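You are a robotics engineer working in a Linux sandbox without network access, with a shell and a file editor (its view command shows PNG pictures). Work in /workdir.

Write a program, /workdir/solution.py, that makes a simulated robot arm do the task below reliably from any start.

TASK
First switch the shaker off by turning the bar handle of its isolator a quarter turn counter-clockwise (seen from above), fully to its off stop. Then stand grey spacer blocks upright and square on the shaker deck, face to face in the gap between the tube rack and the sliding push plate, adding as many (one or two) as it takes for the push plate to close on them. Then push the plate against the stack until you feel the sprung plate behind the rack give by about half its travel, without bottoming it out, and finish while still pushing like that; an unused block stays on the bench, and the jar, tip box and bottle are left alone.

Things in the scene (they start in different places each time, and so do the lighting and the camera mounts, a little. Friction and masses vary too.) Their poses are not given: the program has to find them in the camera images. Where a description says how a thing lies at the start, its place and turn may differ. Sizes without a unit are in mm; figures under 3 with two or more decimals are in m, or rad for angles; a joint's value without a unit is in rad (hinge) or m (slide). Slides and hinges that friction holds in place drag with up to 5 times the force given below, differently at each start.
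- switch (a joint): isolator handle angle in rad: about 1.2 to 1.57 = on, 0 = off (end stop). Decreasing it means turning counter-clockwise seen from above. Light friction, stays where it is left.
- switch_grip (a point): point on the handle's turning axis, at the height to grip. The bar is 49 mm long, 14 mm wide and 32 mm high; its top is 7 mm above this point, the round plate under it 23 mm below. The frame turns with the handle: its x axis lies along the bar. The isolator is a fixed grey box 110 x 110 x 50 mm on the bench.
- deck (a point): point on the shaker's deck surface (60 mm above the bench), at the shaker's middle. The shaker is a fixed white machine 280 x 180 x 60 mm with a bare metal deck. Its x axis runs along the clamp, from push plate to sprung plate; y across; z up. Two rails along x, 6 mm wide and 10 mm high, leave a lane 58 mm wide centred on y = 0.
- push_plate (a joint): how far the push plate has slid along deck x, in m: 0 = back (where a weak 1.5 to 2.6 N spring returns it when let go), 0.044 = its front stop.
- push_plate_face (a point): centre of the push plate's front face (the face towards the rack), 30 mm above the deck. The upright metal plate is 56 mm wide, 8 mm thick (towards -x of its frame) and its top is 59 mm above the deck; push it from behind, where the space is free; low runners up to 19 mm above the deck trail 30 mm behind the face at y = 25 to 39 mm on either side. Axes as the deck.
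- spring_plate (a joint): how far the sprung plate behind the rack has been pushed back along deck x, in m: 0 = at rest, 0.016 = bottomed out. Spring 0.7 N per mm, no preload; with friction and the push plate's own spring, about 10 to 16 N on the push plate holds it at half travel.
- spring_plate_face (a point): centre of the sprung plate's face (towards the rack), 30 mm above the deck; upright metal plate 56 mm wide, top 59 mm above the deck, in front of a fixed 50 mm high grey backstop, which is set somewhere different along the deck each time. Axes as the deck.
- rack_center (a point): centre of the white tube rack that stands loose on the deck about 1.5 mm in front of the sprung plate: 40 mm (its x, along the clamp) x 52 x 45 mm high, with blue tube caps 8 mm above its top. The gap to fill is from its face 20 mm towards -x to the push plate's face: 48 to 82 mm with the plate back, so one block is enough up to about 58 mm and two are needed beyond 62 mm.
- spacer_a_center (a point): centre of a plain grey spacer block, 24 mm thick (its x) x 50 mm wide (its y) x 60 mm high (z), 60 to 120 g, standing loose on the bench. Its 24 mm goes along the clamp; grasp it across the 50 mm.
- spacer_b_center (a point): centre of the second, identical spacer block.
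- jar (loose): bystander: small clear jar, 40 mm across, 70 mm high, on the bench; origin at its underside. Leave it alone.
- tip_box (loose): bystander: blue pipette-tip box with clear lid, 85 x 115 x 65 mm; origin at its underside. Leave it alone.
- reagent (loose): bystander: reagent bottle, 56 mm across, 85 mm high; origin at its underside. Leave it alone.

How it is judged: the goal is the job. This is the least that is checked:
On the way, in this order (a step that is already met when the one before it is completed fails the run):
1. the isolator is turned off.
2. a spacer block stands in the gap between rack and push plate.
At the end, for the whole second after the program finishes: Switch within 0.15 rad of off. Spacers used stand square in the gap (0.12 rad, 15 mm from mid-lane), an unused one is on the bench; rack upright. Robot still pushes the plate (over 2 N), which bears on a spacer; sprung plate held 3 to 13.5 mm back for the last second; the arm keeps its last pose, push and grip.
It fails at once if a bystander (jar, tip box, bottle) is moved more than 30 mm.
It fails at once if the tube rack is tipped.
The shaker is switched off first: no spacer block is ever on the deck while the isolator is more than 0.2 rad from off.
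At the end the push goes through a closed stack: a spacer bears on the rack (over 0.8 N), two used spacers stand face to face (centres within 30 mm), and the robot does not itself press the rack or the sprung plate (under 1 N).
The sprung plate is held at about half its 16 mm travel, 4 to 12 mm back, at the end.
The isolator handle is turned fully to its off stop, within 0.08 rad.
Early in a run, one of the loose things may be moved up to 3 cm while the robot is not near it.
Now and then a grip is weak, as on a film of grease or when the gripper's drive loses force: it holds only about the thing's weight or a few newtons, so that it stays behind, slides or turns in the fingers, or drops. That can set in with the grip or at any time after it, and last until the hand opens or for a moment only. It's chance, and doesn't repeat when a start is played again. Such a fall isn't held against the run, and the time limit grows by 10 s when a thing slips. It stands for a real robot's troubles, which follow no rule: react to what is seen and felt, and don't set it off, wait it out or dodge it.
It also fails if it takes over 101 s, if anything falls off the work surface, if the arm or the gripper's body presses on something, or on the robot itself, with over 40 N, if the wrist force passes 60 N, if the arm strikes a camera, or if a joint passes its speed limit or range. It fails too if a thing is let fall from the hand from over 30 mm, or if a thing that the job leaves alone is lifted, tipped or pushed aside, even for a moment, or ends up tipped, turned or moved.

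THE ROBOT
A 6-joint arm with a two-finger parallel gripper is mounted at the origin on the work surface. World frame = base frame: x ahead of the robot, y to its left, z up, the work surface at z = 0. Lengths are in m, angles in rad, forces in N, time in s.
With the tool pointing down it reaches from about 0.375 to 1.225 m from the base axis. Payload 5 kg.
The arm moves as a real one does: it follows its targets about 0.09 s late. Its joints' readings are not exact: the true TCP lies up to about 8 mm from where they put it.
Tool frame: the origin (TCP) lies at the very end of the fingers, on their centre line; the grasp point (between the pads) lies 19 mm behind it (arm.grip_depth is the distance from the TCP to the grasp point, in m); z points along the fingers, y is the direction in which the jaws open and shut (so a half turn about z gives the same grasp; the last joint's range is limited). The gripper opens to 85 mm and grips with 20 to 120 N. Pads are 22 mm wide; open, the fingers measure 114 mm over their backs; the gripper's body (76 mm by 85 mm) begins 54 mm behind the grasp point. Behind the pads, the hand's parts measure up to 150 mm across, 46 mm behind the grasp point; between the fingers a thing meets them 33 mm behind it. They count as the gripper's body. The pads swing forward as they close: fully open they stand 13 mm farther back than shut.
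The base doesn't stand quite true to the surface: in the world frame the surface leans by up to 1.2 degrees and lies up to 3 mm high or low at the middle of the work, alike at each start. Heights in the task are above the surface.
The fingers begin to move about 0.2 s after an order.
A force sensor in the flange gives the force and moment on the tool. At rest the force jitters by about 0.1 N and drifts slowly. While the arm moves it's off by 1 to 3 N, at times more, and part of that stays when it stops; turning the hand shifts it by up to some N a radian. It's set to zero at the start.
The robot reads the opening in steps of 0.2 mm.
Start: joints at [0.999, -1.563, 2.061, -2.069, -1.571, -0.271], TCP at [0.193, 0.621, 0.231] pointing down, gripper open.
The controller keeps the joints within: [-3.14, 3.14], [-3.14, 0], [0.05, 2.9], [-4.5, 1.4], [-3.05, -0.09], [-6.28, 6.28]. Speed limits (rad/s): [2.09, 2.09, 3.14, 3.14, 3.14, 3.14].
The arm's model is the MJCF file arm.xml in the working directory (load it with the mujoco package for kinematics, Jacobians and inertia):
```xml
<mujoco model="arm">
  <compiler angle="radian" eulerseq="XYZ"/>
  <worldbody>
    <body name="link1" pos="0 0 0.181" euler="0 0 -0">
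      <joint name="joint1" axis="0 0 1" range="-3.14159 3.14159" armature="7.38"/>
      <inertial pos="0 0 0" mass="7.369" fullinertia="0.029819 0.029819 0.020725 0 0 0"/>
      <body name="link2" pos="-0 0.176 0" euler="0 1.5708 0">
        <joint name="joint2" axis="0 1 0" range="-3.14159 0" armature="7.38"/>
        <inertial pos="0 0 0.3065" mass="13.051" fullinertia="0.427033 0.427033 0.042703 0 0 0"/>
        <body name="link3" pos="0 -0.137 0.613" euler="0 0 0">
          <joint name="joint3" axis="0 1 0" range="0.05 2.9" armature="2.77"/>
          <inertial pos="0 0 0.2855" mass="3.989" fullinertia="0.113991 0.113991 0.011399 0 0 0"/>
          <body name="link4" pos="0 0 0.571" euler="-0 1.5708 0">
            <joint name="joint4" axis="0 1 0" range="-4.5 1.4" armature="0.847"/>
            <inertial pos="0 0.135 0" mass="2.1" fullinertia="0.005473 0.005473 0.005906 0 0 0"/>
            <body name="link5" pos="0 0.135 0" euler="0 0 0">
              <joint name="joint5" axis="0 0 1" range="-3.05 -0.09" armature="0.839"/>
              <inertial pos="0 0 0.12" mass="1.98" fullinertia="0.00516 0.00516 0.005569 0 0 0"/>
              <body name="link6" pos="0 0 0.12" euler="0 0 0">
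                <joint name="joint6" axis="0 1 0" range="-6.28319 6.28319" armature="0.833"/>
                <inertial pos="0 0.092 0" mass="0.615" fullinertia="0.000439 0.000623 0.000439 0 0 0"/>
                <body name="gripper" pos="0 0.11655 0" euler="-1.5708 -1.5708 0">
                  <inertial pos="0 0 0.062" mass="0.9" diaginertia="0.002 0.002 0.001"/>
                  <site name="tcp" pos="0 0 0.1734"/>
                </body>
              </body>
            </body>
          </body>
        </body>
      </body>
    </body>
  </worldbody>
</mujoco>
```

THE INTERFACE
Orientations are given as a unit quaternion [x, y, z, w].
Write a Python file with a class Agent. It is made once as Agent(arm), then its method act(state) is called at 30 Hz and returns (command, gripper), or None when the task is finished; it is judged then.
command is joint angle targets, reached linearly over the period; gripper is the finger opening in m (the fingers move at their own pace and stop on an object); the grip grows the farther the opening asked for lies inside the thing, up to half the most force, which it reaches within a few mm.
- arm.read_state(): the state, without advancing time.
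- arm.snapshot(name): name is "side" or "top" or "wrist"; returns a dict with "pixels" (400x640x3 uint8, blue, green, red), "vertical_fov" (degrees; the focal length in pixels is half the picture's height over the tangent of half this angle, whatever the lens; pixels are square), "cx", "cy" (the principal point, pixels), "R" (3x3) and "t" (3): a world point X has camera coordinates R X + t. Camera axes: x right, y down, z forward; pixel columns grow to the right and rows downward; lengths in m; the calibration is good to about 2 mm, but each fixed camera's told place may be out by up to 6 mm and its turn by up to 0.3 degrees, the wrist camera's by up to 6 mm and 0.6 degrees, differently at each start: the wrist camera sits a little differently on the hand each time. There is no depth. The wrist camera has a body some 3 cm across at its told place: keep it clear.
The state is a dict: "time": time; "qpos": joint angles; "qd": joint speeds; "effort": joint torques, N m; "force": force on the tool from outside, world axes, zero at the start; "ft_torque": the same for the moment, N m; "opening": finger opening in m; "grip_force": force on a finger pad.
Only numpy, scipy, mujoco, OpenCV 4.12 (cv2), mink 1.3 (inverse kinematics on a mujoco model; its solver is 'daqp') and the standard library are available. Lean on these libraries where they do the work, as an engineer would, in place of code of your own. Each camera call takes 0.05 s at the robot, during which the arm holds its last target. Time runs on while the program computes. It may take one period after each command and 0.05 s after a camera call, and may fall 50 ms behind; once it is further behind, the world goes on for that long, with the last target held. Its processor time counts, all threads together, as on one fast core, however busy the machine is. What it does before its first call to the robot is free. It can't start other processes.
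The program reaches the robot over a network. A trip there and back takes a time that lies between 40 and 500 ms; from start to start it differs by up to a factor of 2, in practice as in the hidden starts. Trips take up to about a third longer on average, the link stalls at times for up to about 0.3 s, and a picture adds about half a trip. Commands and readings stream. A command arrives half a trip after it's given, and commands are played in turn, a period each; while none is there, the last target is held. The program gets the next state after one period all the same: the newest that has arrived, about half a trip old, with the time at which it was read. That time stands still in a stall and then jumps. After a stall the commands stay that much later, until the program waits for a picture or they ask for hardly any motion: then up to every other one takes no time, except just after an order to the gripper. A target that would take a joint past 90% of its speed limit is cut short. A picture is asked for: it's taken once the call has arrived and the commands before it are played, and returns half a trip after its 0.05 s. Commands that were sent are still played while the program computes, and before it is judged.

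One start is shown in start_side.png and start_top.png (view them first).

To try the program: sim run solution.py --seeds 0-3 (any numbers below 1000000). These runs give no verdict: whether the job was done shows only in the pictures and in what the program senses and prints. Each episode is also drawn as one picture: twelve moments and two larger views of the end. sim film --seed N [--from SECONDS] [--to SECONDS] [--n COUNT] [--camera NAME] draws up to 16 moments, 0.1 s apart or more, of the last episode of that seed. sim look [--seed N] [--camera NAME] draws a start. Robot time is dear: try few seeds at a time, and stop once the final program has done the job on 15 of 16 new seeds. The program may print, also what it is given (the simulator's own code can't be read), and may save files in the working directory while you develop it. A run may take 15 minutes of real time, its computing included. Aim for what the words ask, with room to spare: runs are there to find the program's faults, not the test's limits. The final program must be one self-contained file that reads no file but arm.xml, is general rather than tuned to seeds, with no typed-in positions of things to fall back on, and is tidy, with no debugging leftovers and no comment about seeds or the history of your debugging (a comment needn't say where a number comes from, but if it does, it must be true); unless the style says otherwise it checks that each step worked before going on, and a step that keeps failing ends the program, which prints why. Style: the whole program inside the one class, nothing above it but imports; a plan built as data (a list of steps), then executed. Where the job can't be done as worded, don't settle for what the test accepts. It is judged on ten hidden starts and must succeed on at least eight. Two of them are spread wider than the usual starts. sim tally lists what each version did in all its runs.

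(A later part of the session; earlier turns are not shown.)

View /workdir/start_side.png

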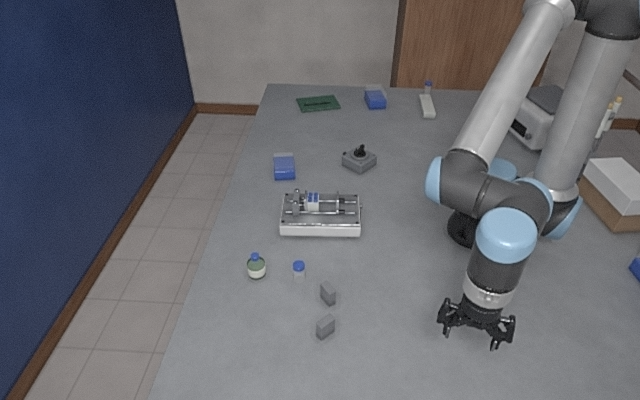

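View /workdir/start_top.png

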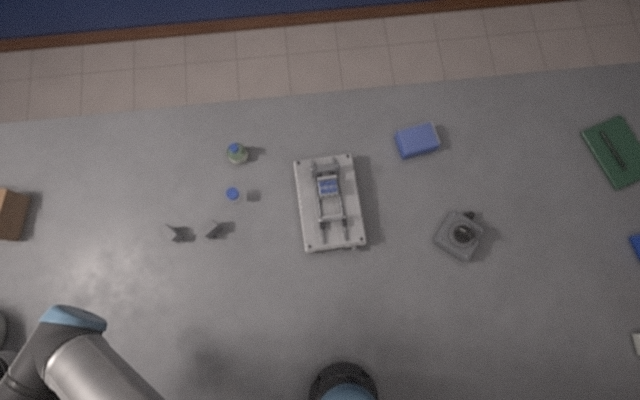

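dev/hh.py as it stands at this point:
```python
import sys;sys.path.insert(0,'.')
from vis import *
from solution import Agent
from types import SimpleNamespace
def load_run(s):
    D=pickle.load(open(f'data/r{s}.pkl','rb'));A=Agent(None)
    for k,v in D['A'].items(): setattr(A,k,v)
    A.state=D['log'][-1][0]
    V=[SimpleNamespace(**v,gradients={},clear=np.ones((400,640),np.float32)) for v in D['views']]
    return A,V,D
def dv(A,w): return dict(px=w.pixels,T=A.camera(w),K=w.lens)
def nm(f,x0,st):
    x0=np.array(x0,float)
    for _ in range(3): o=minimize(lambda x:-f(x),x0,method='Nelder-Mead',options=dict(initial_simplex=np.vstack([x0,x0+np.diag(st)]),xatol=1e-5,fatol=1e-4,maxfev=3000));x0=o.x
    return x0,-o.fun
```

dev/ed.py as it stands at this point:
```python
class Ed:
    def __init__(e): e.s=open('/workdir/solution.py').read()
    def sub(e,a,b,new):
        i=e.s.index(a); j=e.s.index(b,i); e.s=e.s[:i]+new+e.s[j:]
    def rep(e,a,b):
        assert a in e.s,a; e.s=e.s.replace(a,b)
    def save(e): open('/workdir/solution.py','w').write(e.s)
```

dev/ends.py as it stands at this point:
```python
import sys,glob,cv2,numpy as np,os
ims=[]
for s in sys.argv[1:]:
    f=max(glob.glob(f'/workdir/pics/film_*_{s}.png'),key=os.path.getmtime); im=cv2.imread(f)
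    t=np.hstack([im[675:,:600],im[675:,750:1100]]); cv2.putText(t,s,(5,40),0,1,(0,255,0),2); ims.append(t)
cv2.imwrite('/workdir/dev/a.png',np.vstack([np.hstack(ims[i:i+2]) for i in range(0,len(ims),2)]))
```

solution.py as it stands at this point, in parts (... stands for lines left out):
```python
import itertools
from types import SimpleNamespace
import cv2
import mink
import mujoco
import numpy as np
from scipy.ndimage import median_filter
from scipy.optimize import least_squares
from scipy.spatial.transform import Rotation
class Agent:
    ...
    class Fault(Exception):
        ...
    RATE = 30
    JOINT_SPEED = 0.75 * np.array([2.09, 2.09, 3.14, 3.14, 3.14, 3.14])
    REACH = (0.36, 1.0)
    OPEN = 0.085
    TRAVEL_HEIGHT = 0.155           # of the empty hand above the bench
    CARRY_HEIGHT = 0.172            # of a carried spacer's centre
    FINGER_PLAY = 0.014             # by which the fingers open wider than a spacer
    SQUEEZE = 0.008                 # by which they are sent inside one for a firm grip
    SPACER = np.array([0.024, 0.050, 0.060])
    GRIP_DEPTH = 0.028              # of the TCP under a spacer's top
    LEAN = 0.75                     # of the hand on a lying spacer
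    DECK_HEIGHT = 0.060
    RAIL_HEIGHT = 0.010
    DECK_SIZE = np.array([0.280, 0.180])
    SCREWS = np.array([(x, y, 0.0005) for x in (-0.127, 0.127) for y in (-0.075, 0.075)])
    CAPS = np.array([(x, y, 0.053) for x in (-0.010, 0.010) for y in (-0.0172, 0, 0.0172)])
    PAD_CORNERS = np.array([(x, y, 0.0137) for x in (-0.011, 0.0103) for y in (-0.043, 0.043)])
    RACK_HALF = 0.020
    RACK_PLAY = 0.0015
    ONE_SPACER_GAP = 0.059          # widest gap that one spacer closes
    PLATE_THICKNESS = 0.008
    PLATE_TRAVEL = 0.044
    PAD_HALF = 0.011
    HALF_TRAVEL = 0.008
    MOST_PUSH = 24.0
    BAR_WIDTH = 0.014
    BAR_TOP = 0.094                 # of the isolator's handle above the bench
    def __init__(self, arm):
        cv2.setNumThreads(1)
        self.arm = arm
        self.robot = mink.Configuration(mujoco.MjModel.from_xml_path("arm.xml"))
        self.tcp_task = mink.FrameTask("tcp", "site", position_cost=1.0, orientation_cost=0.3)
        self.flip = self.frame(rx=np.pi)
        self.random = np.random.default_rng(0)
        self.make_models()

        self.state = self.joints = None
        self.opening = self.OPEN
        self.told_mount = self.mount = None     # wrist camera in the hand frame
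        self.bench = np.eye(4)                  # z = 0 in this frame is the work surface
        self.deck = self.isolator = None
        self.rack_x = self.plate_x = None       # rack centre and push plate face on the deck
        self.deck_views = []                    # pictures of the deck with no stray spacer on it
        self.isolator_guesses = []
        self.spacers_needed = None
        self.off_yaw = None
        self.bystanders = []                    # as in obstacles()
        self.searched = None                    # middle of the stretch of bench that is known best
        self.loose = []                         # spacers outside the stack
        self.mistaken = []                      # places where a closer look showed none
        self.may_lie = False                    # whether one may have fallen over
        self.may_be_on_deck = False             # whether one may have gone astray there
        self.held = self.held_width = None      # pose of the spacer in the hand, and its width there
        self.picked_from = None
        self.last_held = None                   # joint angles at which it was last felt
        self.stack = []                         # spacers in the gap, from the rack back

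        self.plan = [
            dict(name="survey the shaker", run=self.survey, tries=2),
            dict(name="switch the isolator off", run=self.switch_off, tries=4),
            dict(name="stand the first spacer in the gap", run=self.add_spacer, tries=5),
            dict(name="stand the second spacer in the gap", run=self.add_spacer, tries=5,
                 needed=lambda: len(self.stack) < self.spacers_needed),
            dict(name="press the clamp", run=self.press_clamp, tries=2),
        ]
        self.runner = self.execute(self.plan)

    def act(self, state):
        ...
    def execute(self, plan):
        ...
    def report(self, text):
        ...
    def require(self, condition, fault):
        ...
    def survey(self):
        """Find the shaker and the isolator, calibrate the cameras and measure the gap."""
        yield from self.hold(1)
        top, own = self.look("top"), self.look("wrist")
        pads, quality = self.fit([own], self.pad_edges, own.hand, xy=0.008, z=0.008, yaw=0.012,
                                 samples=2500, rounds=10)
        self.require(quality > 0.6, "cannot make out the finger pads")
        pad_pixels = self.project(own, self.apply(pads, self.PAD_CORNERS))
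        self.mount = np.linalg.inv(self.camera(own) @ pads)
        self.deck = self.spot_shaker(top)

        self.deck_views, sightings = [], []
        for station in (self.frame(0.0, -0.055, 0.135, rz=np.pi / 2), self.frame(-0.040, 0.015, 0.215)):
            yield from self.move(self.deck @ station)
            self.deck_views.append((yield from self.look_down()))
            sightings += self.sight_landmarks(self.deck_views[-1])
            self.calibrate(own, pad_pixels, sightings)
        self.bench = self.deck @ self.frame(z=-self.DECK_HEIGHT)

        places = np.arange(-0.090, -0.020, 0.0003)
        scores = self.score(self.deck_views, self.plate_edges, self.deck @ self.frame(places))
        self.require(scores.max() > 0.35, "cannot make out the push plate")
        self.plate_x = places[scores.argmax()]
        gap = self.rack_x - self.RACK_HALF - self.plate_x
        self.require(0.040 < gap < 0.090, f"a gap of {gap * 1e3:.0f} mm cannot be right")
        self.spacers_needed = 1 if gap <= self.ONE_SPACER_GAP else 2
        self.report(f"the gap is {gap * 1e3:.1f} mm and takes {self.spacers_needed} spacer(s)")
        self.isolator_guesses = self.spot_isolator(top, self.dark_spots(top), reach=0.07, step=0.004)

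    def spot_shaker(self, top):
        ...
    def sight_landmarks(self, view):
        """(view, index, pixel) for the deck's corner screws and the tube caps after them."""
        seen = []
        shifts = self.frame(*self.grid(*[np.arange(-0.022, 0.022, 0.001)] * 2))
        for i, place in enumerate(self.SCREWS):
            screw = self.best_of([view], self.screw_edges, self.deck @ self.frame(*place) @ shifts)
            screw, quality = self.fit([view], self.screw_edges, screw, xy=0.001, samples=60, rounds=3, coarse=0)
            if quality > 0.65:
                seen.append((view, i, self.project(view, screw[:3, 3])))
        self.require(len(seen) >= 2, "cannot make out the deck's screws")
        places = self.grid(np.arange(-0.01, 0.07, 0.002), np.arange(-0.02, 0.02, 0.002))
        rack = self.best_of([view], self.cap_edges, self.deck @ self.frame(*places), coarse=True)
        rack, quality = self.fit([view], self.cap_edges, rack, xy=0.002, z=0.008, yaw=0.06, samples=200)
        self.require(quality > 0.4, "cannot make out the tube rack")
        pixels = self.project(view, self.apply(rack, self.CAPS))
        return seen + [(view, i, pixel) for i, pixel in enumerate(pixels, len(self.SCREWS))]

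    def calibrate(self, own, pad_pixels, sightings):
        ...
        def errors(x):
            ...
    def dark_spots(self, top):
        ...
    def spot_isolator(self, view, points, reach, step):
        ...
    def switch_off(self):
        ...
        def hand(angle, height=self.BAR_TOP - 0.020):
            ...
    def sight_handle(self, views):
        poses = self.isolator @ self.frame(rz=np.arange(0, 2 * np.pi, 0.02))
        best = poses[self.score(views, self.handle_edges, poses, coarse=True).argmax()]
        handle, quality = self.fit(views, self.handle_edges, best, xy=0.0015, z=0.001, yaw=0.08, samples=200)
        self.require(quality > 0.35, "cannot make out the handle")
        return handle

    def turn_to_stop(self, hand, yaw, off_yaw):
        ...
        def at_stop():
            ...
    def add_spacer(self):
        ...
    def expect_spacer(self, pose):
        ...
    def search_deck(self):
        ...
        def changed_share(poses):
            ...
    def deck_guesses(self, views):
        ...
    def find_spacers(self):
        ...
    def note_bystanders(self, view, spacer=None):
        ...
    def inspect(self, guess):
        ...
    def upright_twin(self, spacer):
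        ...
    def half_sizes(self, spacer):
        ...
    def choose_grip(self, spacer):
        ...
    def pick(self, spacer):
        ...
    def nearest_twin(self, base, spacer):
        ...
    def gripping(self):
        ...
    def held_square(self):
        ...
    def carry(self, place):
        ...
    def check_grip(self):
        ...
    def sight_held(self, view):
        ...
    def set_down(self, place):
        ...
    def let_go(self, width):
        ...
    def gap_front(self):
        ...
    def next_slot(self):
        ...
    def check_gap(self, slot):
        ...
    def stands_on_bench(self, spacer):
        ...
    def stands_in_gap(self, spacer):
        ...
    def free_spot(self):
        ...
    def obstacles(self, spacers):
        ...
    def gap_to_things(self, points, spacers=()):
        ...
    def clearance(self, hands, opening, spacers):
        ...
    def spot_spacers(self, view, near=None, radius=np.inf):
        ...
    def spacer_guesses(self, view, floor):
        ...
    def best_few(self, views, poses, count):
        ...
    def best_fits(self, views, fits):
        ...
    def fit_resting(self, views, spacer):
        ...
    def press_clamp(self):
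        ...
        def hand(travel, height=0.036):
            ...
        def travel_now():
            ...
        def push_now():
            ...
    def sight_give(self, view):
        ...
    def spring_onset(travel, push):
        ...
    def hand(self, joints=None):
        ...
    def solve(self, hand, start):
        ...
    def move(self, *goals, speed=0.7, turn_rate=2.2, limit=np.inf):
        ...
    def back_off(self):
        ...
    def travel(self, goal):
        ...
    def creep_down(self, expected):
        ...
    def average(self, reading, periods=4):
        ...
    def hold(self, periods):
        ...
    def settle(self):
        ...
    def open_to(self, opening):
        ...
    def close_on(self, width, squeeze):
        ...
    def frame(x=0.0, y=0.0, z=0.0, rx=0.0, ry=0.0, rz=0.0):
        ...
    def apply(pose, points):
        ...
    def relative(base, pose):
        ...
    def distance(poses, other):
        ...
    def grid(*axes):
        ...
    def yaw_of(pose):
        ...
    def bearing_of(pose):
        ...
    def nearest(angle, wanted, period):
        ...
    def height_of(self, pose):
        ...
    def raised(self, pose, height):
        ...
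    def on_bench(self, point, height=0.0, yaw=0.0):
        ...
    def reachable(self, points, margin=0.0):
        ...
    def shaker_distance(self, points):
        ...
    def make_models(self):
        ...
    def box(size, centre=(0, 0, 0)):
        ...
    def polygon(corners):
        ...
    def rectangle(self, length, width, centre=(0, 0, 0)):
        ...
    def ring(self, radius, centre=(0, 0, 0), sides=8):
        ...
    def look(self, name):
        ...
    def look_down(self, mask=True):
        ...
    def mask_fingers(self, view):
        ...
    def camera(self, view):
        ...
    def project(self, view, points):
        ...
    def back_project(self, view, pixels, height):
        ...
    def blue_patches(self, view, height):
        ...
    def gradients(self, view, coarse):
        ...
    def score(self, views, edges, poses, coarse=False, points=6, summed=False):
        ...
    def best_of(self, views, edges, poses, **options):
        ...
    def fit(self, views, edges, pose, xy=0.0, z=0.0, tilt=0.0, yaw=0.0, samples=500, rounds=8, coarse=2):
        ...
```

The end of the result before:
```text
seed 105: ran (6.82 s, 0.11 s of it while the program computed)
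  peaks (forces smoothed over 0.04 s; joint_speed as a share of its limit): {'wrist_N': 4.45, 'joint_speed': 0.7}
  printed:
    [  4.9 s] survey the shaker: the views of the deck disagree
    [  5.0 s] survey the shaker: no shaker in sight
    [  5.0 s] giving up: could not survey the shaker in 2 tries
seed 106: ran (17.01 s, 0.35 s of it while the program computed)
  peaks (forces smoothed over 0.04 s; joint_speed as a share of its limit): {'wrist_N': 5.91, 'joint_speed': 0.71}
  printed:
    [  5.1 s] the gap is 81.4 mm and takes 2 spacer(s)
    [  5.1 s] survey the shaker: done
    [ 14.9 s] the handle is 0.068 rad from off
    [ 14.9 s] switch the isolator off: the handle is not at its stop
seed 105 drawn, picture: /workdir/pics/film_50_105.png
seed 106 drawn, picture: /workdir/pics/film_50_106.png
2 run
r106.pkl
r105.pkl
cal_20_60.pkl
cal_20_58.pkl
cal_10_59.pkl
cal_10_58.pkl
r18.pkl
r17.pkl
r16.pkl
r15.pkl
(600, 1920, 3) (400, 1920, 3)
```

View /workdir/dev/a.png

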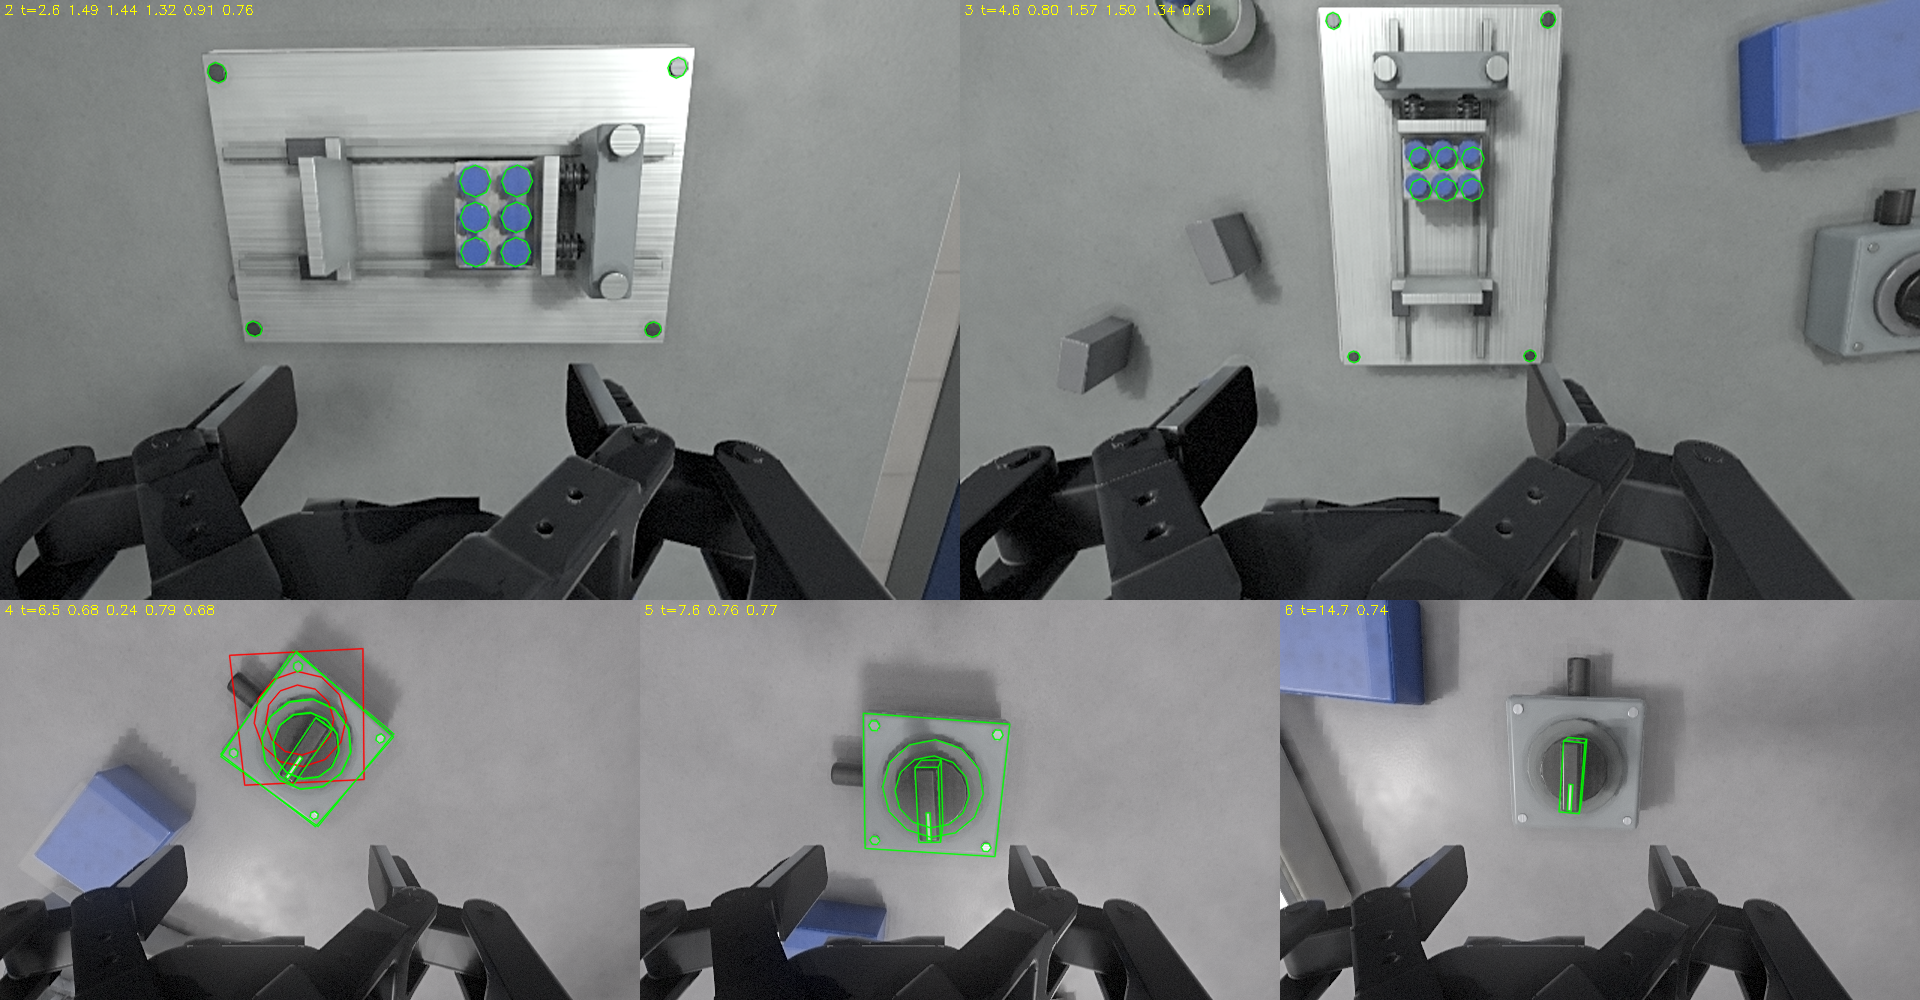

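```bash
cd /workdir && cat > dev/t15.py <<'E'
import os; os.chdir('/workdir')
import sys,time; sys.path.insert(0,'dev')
from hh import *
A,V,D=load_run(106)
v=V[6]; A.mask_fingers(v)
print(A.off_yaw,A.yaw_of(A.isolator))
box,q=A.fit([v],A.isolator_edges,A.isolator,xy=.003,z=.003,yaw=.03,rounds=12); print(q,A.relative(A.isolator,box)[:3,3],A.yaw_of(box))
ims=[]
for base in (A.isolator,box):
  for dy in np.arange(-.12,.121,.03):
    p=base@A.frame(rz=A.off_yaw-A.yaw_of(A.isolator)+dy)
    print(round(dy,2),[round(float(A.fit([v],A.handle_edges,p@A.frame(rz=k),xy=.0015,z=.001,coarse=0)[1]),2) for k in (0,np.pi)])
p=max([box@A.frame(rz=k*np.pi/2) for k in range(4)],key=lambda p:A.score([v],A.handle_edges,p[None])[0])
k=6;im=cv2.resize(v.pixels,None,fx=k,fy=k,interpolation=cv2.INTER_CUBIC);raw=im.copy();im2=im.copy()
draw(dv(A,v),A.handle_edges,p,k,im,(0,255,0));draw(dv(A,v),A.isolator_edges,box,k,im,(0,255,0))
draw(dv(A,v),A.handle_edges,D['fits'][-1][2],k,im2,(0,0,255))
cv2.imwrite('dev/a.png',np.hstack([x[110*k:225*k,245*k:345*k] for x in(raw,im,im2)]))
E
python dev/t15.py
```

View /workdir/dev/a.png

```text
-0.24597991700953314 -0.24597991700953314
0.8002715 [ 0.0001 -0.0003 -0.0006] -0.24614815736434323
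-0.12 [0.49, 0.6]
-0.09 [0.5, 0.69]
-0.06 [0.51, 0.72]
-0.03 [0.49, 0.66]
0.0 [0.56, 0.79]
0.03 [0.61, 0.69]
0.06 [0.56, 0.53]
0.09 [0.37, 0.52]
0.12 [0.43, 0.51]
-0.12 [0.49, 0.6]
-0.09 [0.5, 0.69]
-0.06 [0.52, 0.73]
-0.03 [0.54, 0.66]
0.0 [0.62, 0.81]
0.03 [0.52, 0.7]
0.06 [0.41, 0.53]
0.09 [0.37, 0.52]
0.12 [0.43, 0.51]
```

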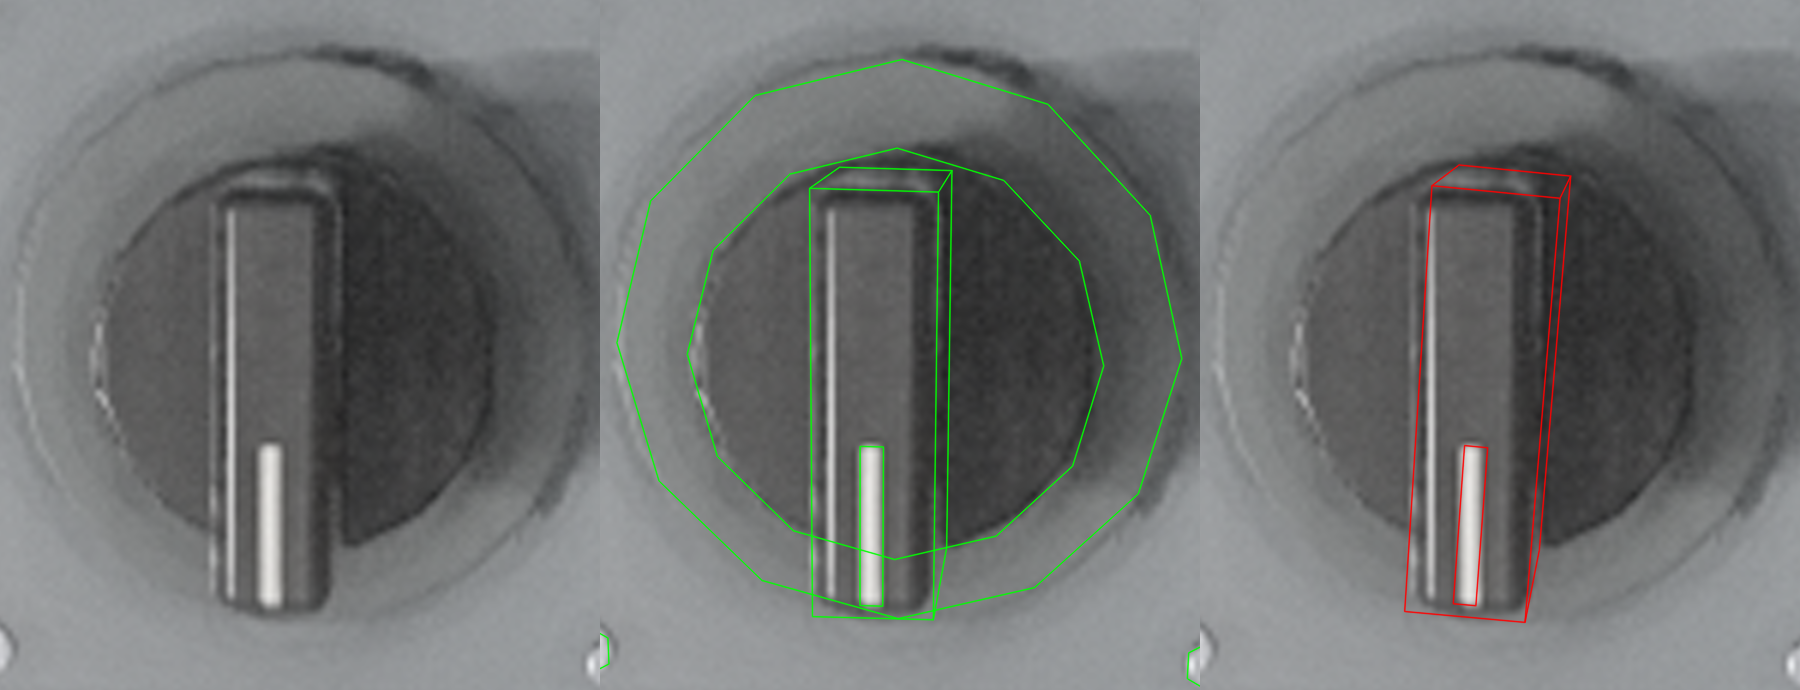

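```bash
cd /workdir && cat > dev/t16.py <<'E'
import os; os.chdir('/workdir')
import sys,time,glob,re; sys.path.insert(0,'dev')
from hh import *
for f in sorted(glob.glob('data/r[0-9]*.pkl')):
    s=int(re.findall(r'\d+',f)[0])
    try: A,V,D=load_run(s)
    except Exception as e: print(s,e); continue
    out=[]
    if s==105:
        A.deck=pickle.load(open('data/cal_20_60.pkl','rb'))[1]; A.mount=pickle.load(open('data/cal_20_60.pkl','rb'))[0]
    for v in V[2:4]:
        A.mask_fingers(v)
        px=v.pixels.astype(float); b=(px[...,0]-px[...,1:].mean(2))/(px.mean(2)+20)>.2
        r=[]
        for coarse,st in((True,.002),(False,.001)):
            P=A.deck@A.frame(*A.grid(np.arange(-.01,.07,st),np.arange(-.02,.02,st)))
            t=time.time();rack=A.best_of([v],A.cap_edges,P,coarse=coarse,points=6 if coarse else 2)
            rack,q=A.fit([v],A.cap_edges,rack,xy=.002,z=.008,yaw=.06,samples=200,coarse=2 if coarse else 0)
            c=A.project(v,A.apply(rack,A.CAPS)); ys,xs=np.nonzero(b); m=np.hypot(xs-c[:,0].mean(),ys-c[:,1].mean())<np.ptp(c,axis=0).max()*.95
            r.append(f'{q:.2f}/{np.hypot(xs[m].mean()-c[:,0].mean(),ys[m].mean()-c[:,1].mean()):.1f}')
        out.append(r)
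    hs=[]
    if A.off_yaw is not None:
        hv=[i for i,E,p,q,T in D['fits'] if len(E)==16]
        v=V[hv[-1]];A.mask_fingers(v)
        E2=np.vstack([A.handle_edges,A.rectangle(.0455,.0095,(0,0,A.BAR_TOP))])
        for E in (A.handle_edges,E2):
            P=A.isolator@A.frame(rz=np.arange(0,2*np.pi,.02)); best=A.best_of([v],E,P,coarse=True)
            x,y,yaw=A.grid(*[np.arange(-.0012,.0013,.0003)]*2,np.arange(-.15,.151,.01))
            h=A.best_of([v],E,best@A.frame(x,y,rz=yaw))
            h,q=A.fit([v],E,h,xy=.0003,z=.001,yaw=.01,samples=100,rounds=3,coarse=0)
            hs.append(f'{A.nearest(A.off_yaw-A.yaw_of(h),0,np.pi):.3f}/{q:.2f}')
    print(s,out,hs)
E
python dev/t16.py
```

```text
0 [['0.90/1.5', '0.90/1.5'], ['0.83/1.1', '0.83/1.1']] ['-0.001/0.95', '-0.001/0.88']
1 [['0.91/1.4', '0.90/1.5'], ['0.88/1.1', '0.88/1.2']] ['-0.002/0.98', '-0.001/0.94']
10 [['0.83/1.6', '0.83/1.6'], ['0.82/1.1', '0.82/1.1']] ['0.001/0.94', '-0.002/0.92']
105 [['0.21/nan', '0.21/nan'], ['0.24/nan', '0.26/nan']] []
106 [['0.79/1.0', '0.79/1.1'], ['0.87/1.2', '0.87/1.2']] ['0.001/0.78', '0.005/0.89']
11 [['0.87/1.7', '0.87/1.6'], ['0.84/1.6', '0.84/1.6']] ['0.021/0.94', '0.005/1.01']
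12 [['0.91/1.4', '0.91/1.4'], ['0.91/0.5', '0.92/0.5']] ['-0.009/1.00', '0.001/0.82']
13 [['0.83/0.6', '0.84/0.6'], ['0.93/0.7', '0.93/0.7']] ['0.003/0.97', '0.002/0.94']
14 [['0.92/2.1', '0.92/2.1'], ['0.82/0.8', '0.82/0.8']] ['-0.005/0.82', '-0.003/0.71']
15 [['0.95/1.8', '0.95/1.8'], ['0.82/0.5', '0.82/0.4']] ['-0.000/1.02', '0.010/0.86']
16 [['0.93/2.2', '0.93/2.2'], ['0.87/1.0', '0.87/1.1']] ['-0.004/0.93', '0.001/0.77']
17 [['0.79/1.1', '0.79/1.0'], ['0.93/1.0', '0.94/1.0']] ['-0.015/0.94', '-0.019/0.88']
18 [['0.77/1.3', '0.77/1.3'], ['0.90/0.9', '0.90/0.9']] ['0.002/0.93', '-0.002/0.93']
2 [['0.82/0.6', '0.82/0.7'], ['1.03/0.6', '1.03/0.6']] ['-0.006/0.98', '-0.009/0.91']
3 [['0.88/0.4', '0.88/0.4'], ['0.92/0.7', '0.92/0.7']] ['-0.007/0.93', '0.012/0.80']
4 [['0.84/1.8', '0.84/1.8'], ['0.82/1.2', '0.82/1.2']] ['-0.000/1.01', '-0.002/0.86']
41 [['0.85/1.7', '0.85/1.7'], ['0.70/1.0', '0.70/1.1']] ['-0.007/1.01', '-0.006/0.88']
5 [['0.88/0.6', '0.88/0.6'], ['0.94/0.8', '0.94/0.8']] ['-0.004/0.98', '-0.003/0.86']
6 [['0.88/1.7', '0.88/1.7'], ['0.93/0.8', '0.93/0.7']] ['0.003/1.00', '-0.002/1.03']
7 [['0.76/0.9', '0.79/0.4'], ['0.79/1.6', '0.79/1.6']] ['-0.009/1.01', '-0.002/0.87']
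8 [['0.86/1.9', '0.86/1.9'], ['0.93/1.2', '0.93/1.1']] ['-0.015/0.99', '0.004/0.85']
9 [['0.78/1.0', '0.78/1.1'], ['0.94/0.8', '0.94/0.8']] ['-0.006/0.95', '-0.006/0.81']
/workdir/dev/t16.py:20: RuntimeWarning: Mean of empty slice.
  r.append(f'{q:.2f}/{np.hypot(xs[m].mean()-c[:,0].mean(),ys[m].mean()-c[:,1].mean()):.1f}')
numpy/_core/_methods.py:144: RuntimeWarning: invalid value encountered in scalar divide
  ret = ret.dtype.type(ret / rcount)
```

```bash
cd /workdir && sed "s/glob.glob('data\/r\[0-9\]\*.pkl')/['data\/r105.pkl']/; s/cal_20_60/cal_20_58/g" dev/t16.py > dev/t17.py; python dev/t17.py; python - <<'E'
import pickle,numpy as np
for n in ('10_58','10_59','20_58','20_60'):
    m,d,pp,s=pickle.load(open(f'/workdir/data/cal_{n}.pkl','rb')); print(n,m[:3,3].round(4),d[:3,3].round(4),d[2,:2].round(3),[round(t,1) for t,_,_ in s][::10])
D=pickle.load(open('/workdir/data/r105.pkl','rb'))
for i,E,p,q,T in D['fits']: print(i,len(E),p[:3,3].round(4),round(q,2))
E
```

```text
105 [['0.76/0.4', '0.76/0.5'], ['0.61/5.1', '0.79/0.7']] []
10_58 [ 0.0681 -0.0164  0.1434] [0.5849 0.0573 0.06  ] [0. 0.] [2.6]
10_59 [ 0.0667 -0.0204  0.1414] [ 0.5986 -0.0495  0.06  ] [0. 0.] [2.8]
20_58 [ 0.068  -0.0166  0.1434] [0.5813 0.0487 0.0654] [ 0.019 -0.011] [2.6, 4.6]
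20_60 [ 0.0667 -0.0206  0.1414] [ 0.6014 -0.0489  0.0658] [ 0.017 -0.007] [2.8, 4.7]
1 8 [0.1989 0.6186 0.2309] 1.21
0 36 [0.5849 0.0573 0.06  ] 1.1
2 8 [ 0.4531 -0.0282  0.0605] 1.49
2 8 [0.4532 0.1237 0.0605] 1.44
2 8 [ 0.7124 -0.0294  0.0605] 1.32
2 8 [0.7107 0.1256 0.0605] 0.91
2 48 [0.6082 0.0484 0.0616] 0.76
3 8 [ 0.4578 -0.0274  0.0644] 0.8
3 8 [0.4567 0.1225 0.0627] 1.57
3 8 [ 0.7115 -0.027   0.0692] 1.5
3 8 [0.7109 0.1238 0.0675] 1.34
3 48 [0.6072 0.0443 0.0604] 0.61
5 8 [0.5379 0.0662 0.2786] 1.16
4 36 [0.7827 0.1218 0.06  ] 0.25
```

```bash
cd /workdir && cat > dev/e.py <<'E'
from ed import Ed
e=Ed()
e.rep('''        top, own = self.look("top"), self.look("wrist")
''','''        if self.overview is None:
            self.overview = self.look("top")
        top, own = self.overview, self.look("wrist")
''')
e.rep('''        self.deck = self.isolator = None
''','''        self.overview = None                    # top picture from before the arm hides anything
        self.deck = self.isolator = None
''')
e.sub('''        places = self.grid(np.arange(-0.01, 0.07, 0.002)''','''        self.require(quality > 0.4, "cannot make out the tube rack")''','''        places = self.grid(np.arange(-0.01, 0.07, 0.001), np.arange(-0.02, 0.02, 0.001))
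        rack = self.best_of([view], self.cap_edges, self.deck @ self.frame(*places), points=2)
        rack, quality = self.fit([view], self.cap_edges, rack, xy=0.002, z=0.008, yaw=0.06, samples=200, coarse=0)
''')
e.sub('''        poses = self.isolator @ self.frame(rz=np.arange(0, 2 * np.pi, 0.02))''','''        self.require(quality > 0.35, "cannot make out the handle")''','''        turns = self.isolator @ self.frame(rz=np.arange(0, 2 * np.pi, 0.02))
        handle = self.best_of(views, self.handle_edges, turns, coarse=True)
        x, y, yaw = self.grid(*[np.arange(-0.0012, 0.0013, 0.0003)] * 2, np.arange(-0.15, 0.151, 0.01))
        handle = self.best_of(views, self.handle_edges, handle @ self.frame(x, y, rz=yaw))
        handle, quality = self.fit(views, self.handle_edges, handle, xy=0.0003, z=0.001, yaw=0.01, samples=100,
                                   rounds=3, coarse=0)
''')
e.rep('run=self.survey, tries=2','run=self.survey, tries=3')
e.save()
E
(cd dev && python e.py); awk 'length>120{print FNR": "length}' solution.py;  sim run solution.py --seeds 105,106,110-113 | grep -v 'printed:\|survey the shaker: done\|drawn'; python dev/ends.py 105 106 110 111 112 113
```

View /workdir/dev/a.png

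```text
seed 105: ran (57.87 s, 0.47 s of it while the program computed)
  peaks (forces smoothed over 0.04 s; joint_speed as a share of its limit): {'wrist_N': 14.56, 'joint_speed': 0.74}
    [  4.9 s] the gap is 62.6 mm and takes 2 spacer(s)
    [ 15.3 s] the handle is -0.005 rad from off
    [ 15.3 s] switch the isolator off: done
    [ 33.2 s] stand the first spacer in the gap: done
    [ 48.0 s] stand the second spacer in the gap: done
    [ 55.3 s] pushing with 10.0 N; the sprung plate has given 8.0 mm by feel and 10.0 mm by sight
    [ 56.4 s] pushing with 5.5 N; the sprung plate has given 6.0 mm by feel and 8.1 mm by sight
    [ 56.4 s] press the clamp: done
seed 106: ran (54.97 s, 0.38 s of it while the program computed)
  peaks (forces smoothed over 0.04 s; joint_speed as a share of its limit): {'wrist_N': 13.28, 'joint_speed': 0.71}
    [  5.1 s] the gap is 81.4 mm and takes 2 spacer(s)
    [ 14.9 s] the handle is -0.006 rad from off
    [ 14.9 s] switch the isolator off: done
    [ 31.7 s] stand the first spacer in the gap: done
    [ 44.9 s] stand the second spacer in the gap: done
    [ 53.6 s] pushing with 9.7 N; the sprung plate has given 8.0 mm by feel and 8.4 mm by sight
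    [ 53.6 s] press the clamp: done
seed 110: ran (38.93 s, 0.7 s of it while the program computed)
  peaks (forces smoothed over 0.04 s; joint_speed as a share of its limit): {'wrist_N': 14.28, 'joint_speed': 0.71}
    [  4.9 s] the gap is 55.9 mm and takes 1 spacer(s)
    [ 14.5 s] the handle is -0.011 rad from off
    [ 14.5 s] switch the isolator off: done
    [ 29.0 s] stand the first spacer in the gap: done
    [ 37.6 s] pushing with 10.1 N; the sprung plate has given 8.0 mm by feel and 7.2 mm by sight
    [ 37.6 s] press the clamp: done
seed 111: ran (55.09 s, 0.71 s of it while the program computed)
  peaks (forces smoothed over 0.04 s; joint_speed as a share of its limit): {'wrist_N': 21.91, 'joint_speed': 0.74}
    [  5.0 s] the gap is 74.3 mm and takes 2 spacer(s)
    [ 15.4 s] the handle is -0.003 rad from off
    [ 15.4 s] switch the isolator off: done
    [ 31.5 s] stand the first spacer in the gap: done
    [ 45.1 s] stand the second spacer in the gap: done
    [ 53.7 s] pushing with 10.6 N; the sprung plate has given 8.0 mm by feel and 9.2 mm by sight
    [ 53.7 s] press the clamp: done
seed 112: ran (41.33 s, 0.41 s of it while the program computed)
  peaks (forces smoothed over 0.04 s; joint_speed as a share of its limit): {'wrist_N': 17.37, 'joint_speed': 0.72}
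    [  4.8 s] the gap is 51.3 mm and takes 1 spacer(s)
    [ 14.6 s] the handle is -0.007 rad from off
    [ 14.6 s] switch the isolator off: done
    [ 31.8 s] stand the first spacer in the gap: done
    [ 39.9 s] pushing with 9.6 N; the sprung plate has given 8.0 mm by feel and 8.5 mm by sight
    [ 39.9 s] press the clamp: done
seed 113: ran (60.33 s, 0.45 s of it while the program computed)
  peaks (forces smoothed over 0.04 s; joint_speed as a share of its limit): {'wrist_N': 13.27, 'joint_speed': 0.74}
    [  5.0 s] the gap is 64.0 mm and takes 2 spacer(s)
    [ 15.6 s] the handle is 0.010 rad from off
    [ 15.6 s] switch the isolator off: done
    [ 32.1 s] stand the first spacer in the gap: done
    [ 38.1 s] stand the second spacer in the gap: the spacer slipped out of the fingers
    [ 51.0 s] stand the second spacer in the gap: done
    [ 58.9 s] pushing with 10.4 N; the sprung plate has given 8.0 mm by feel and 9.5 mm by sight
    [ 58.9 s] press the clamp: done
6 run
```

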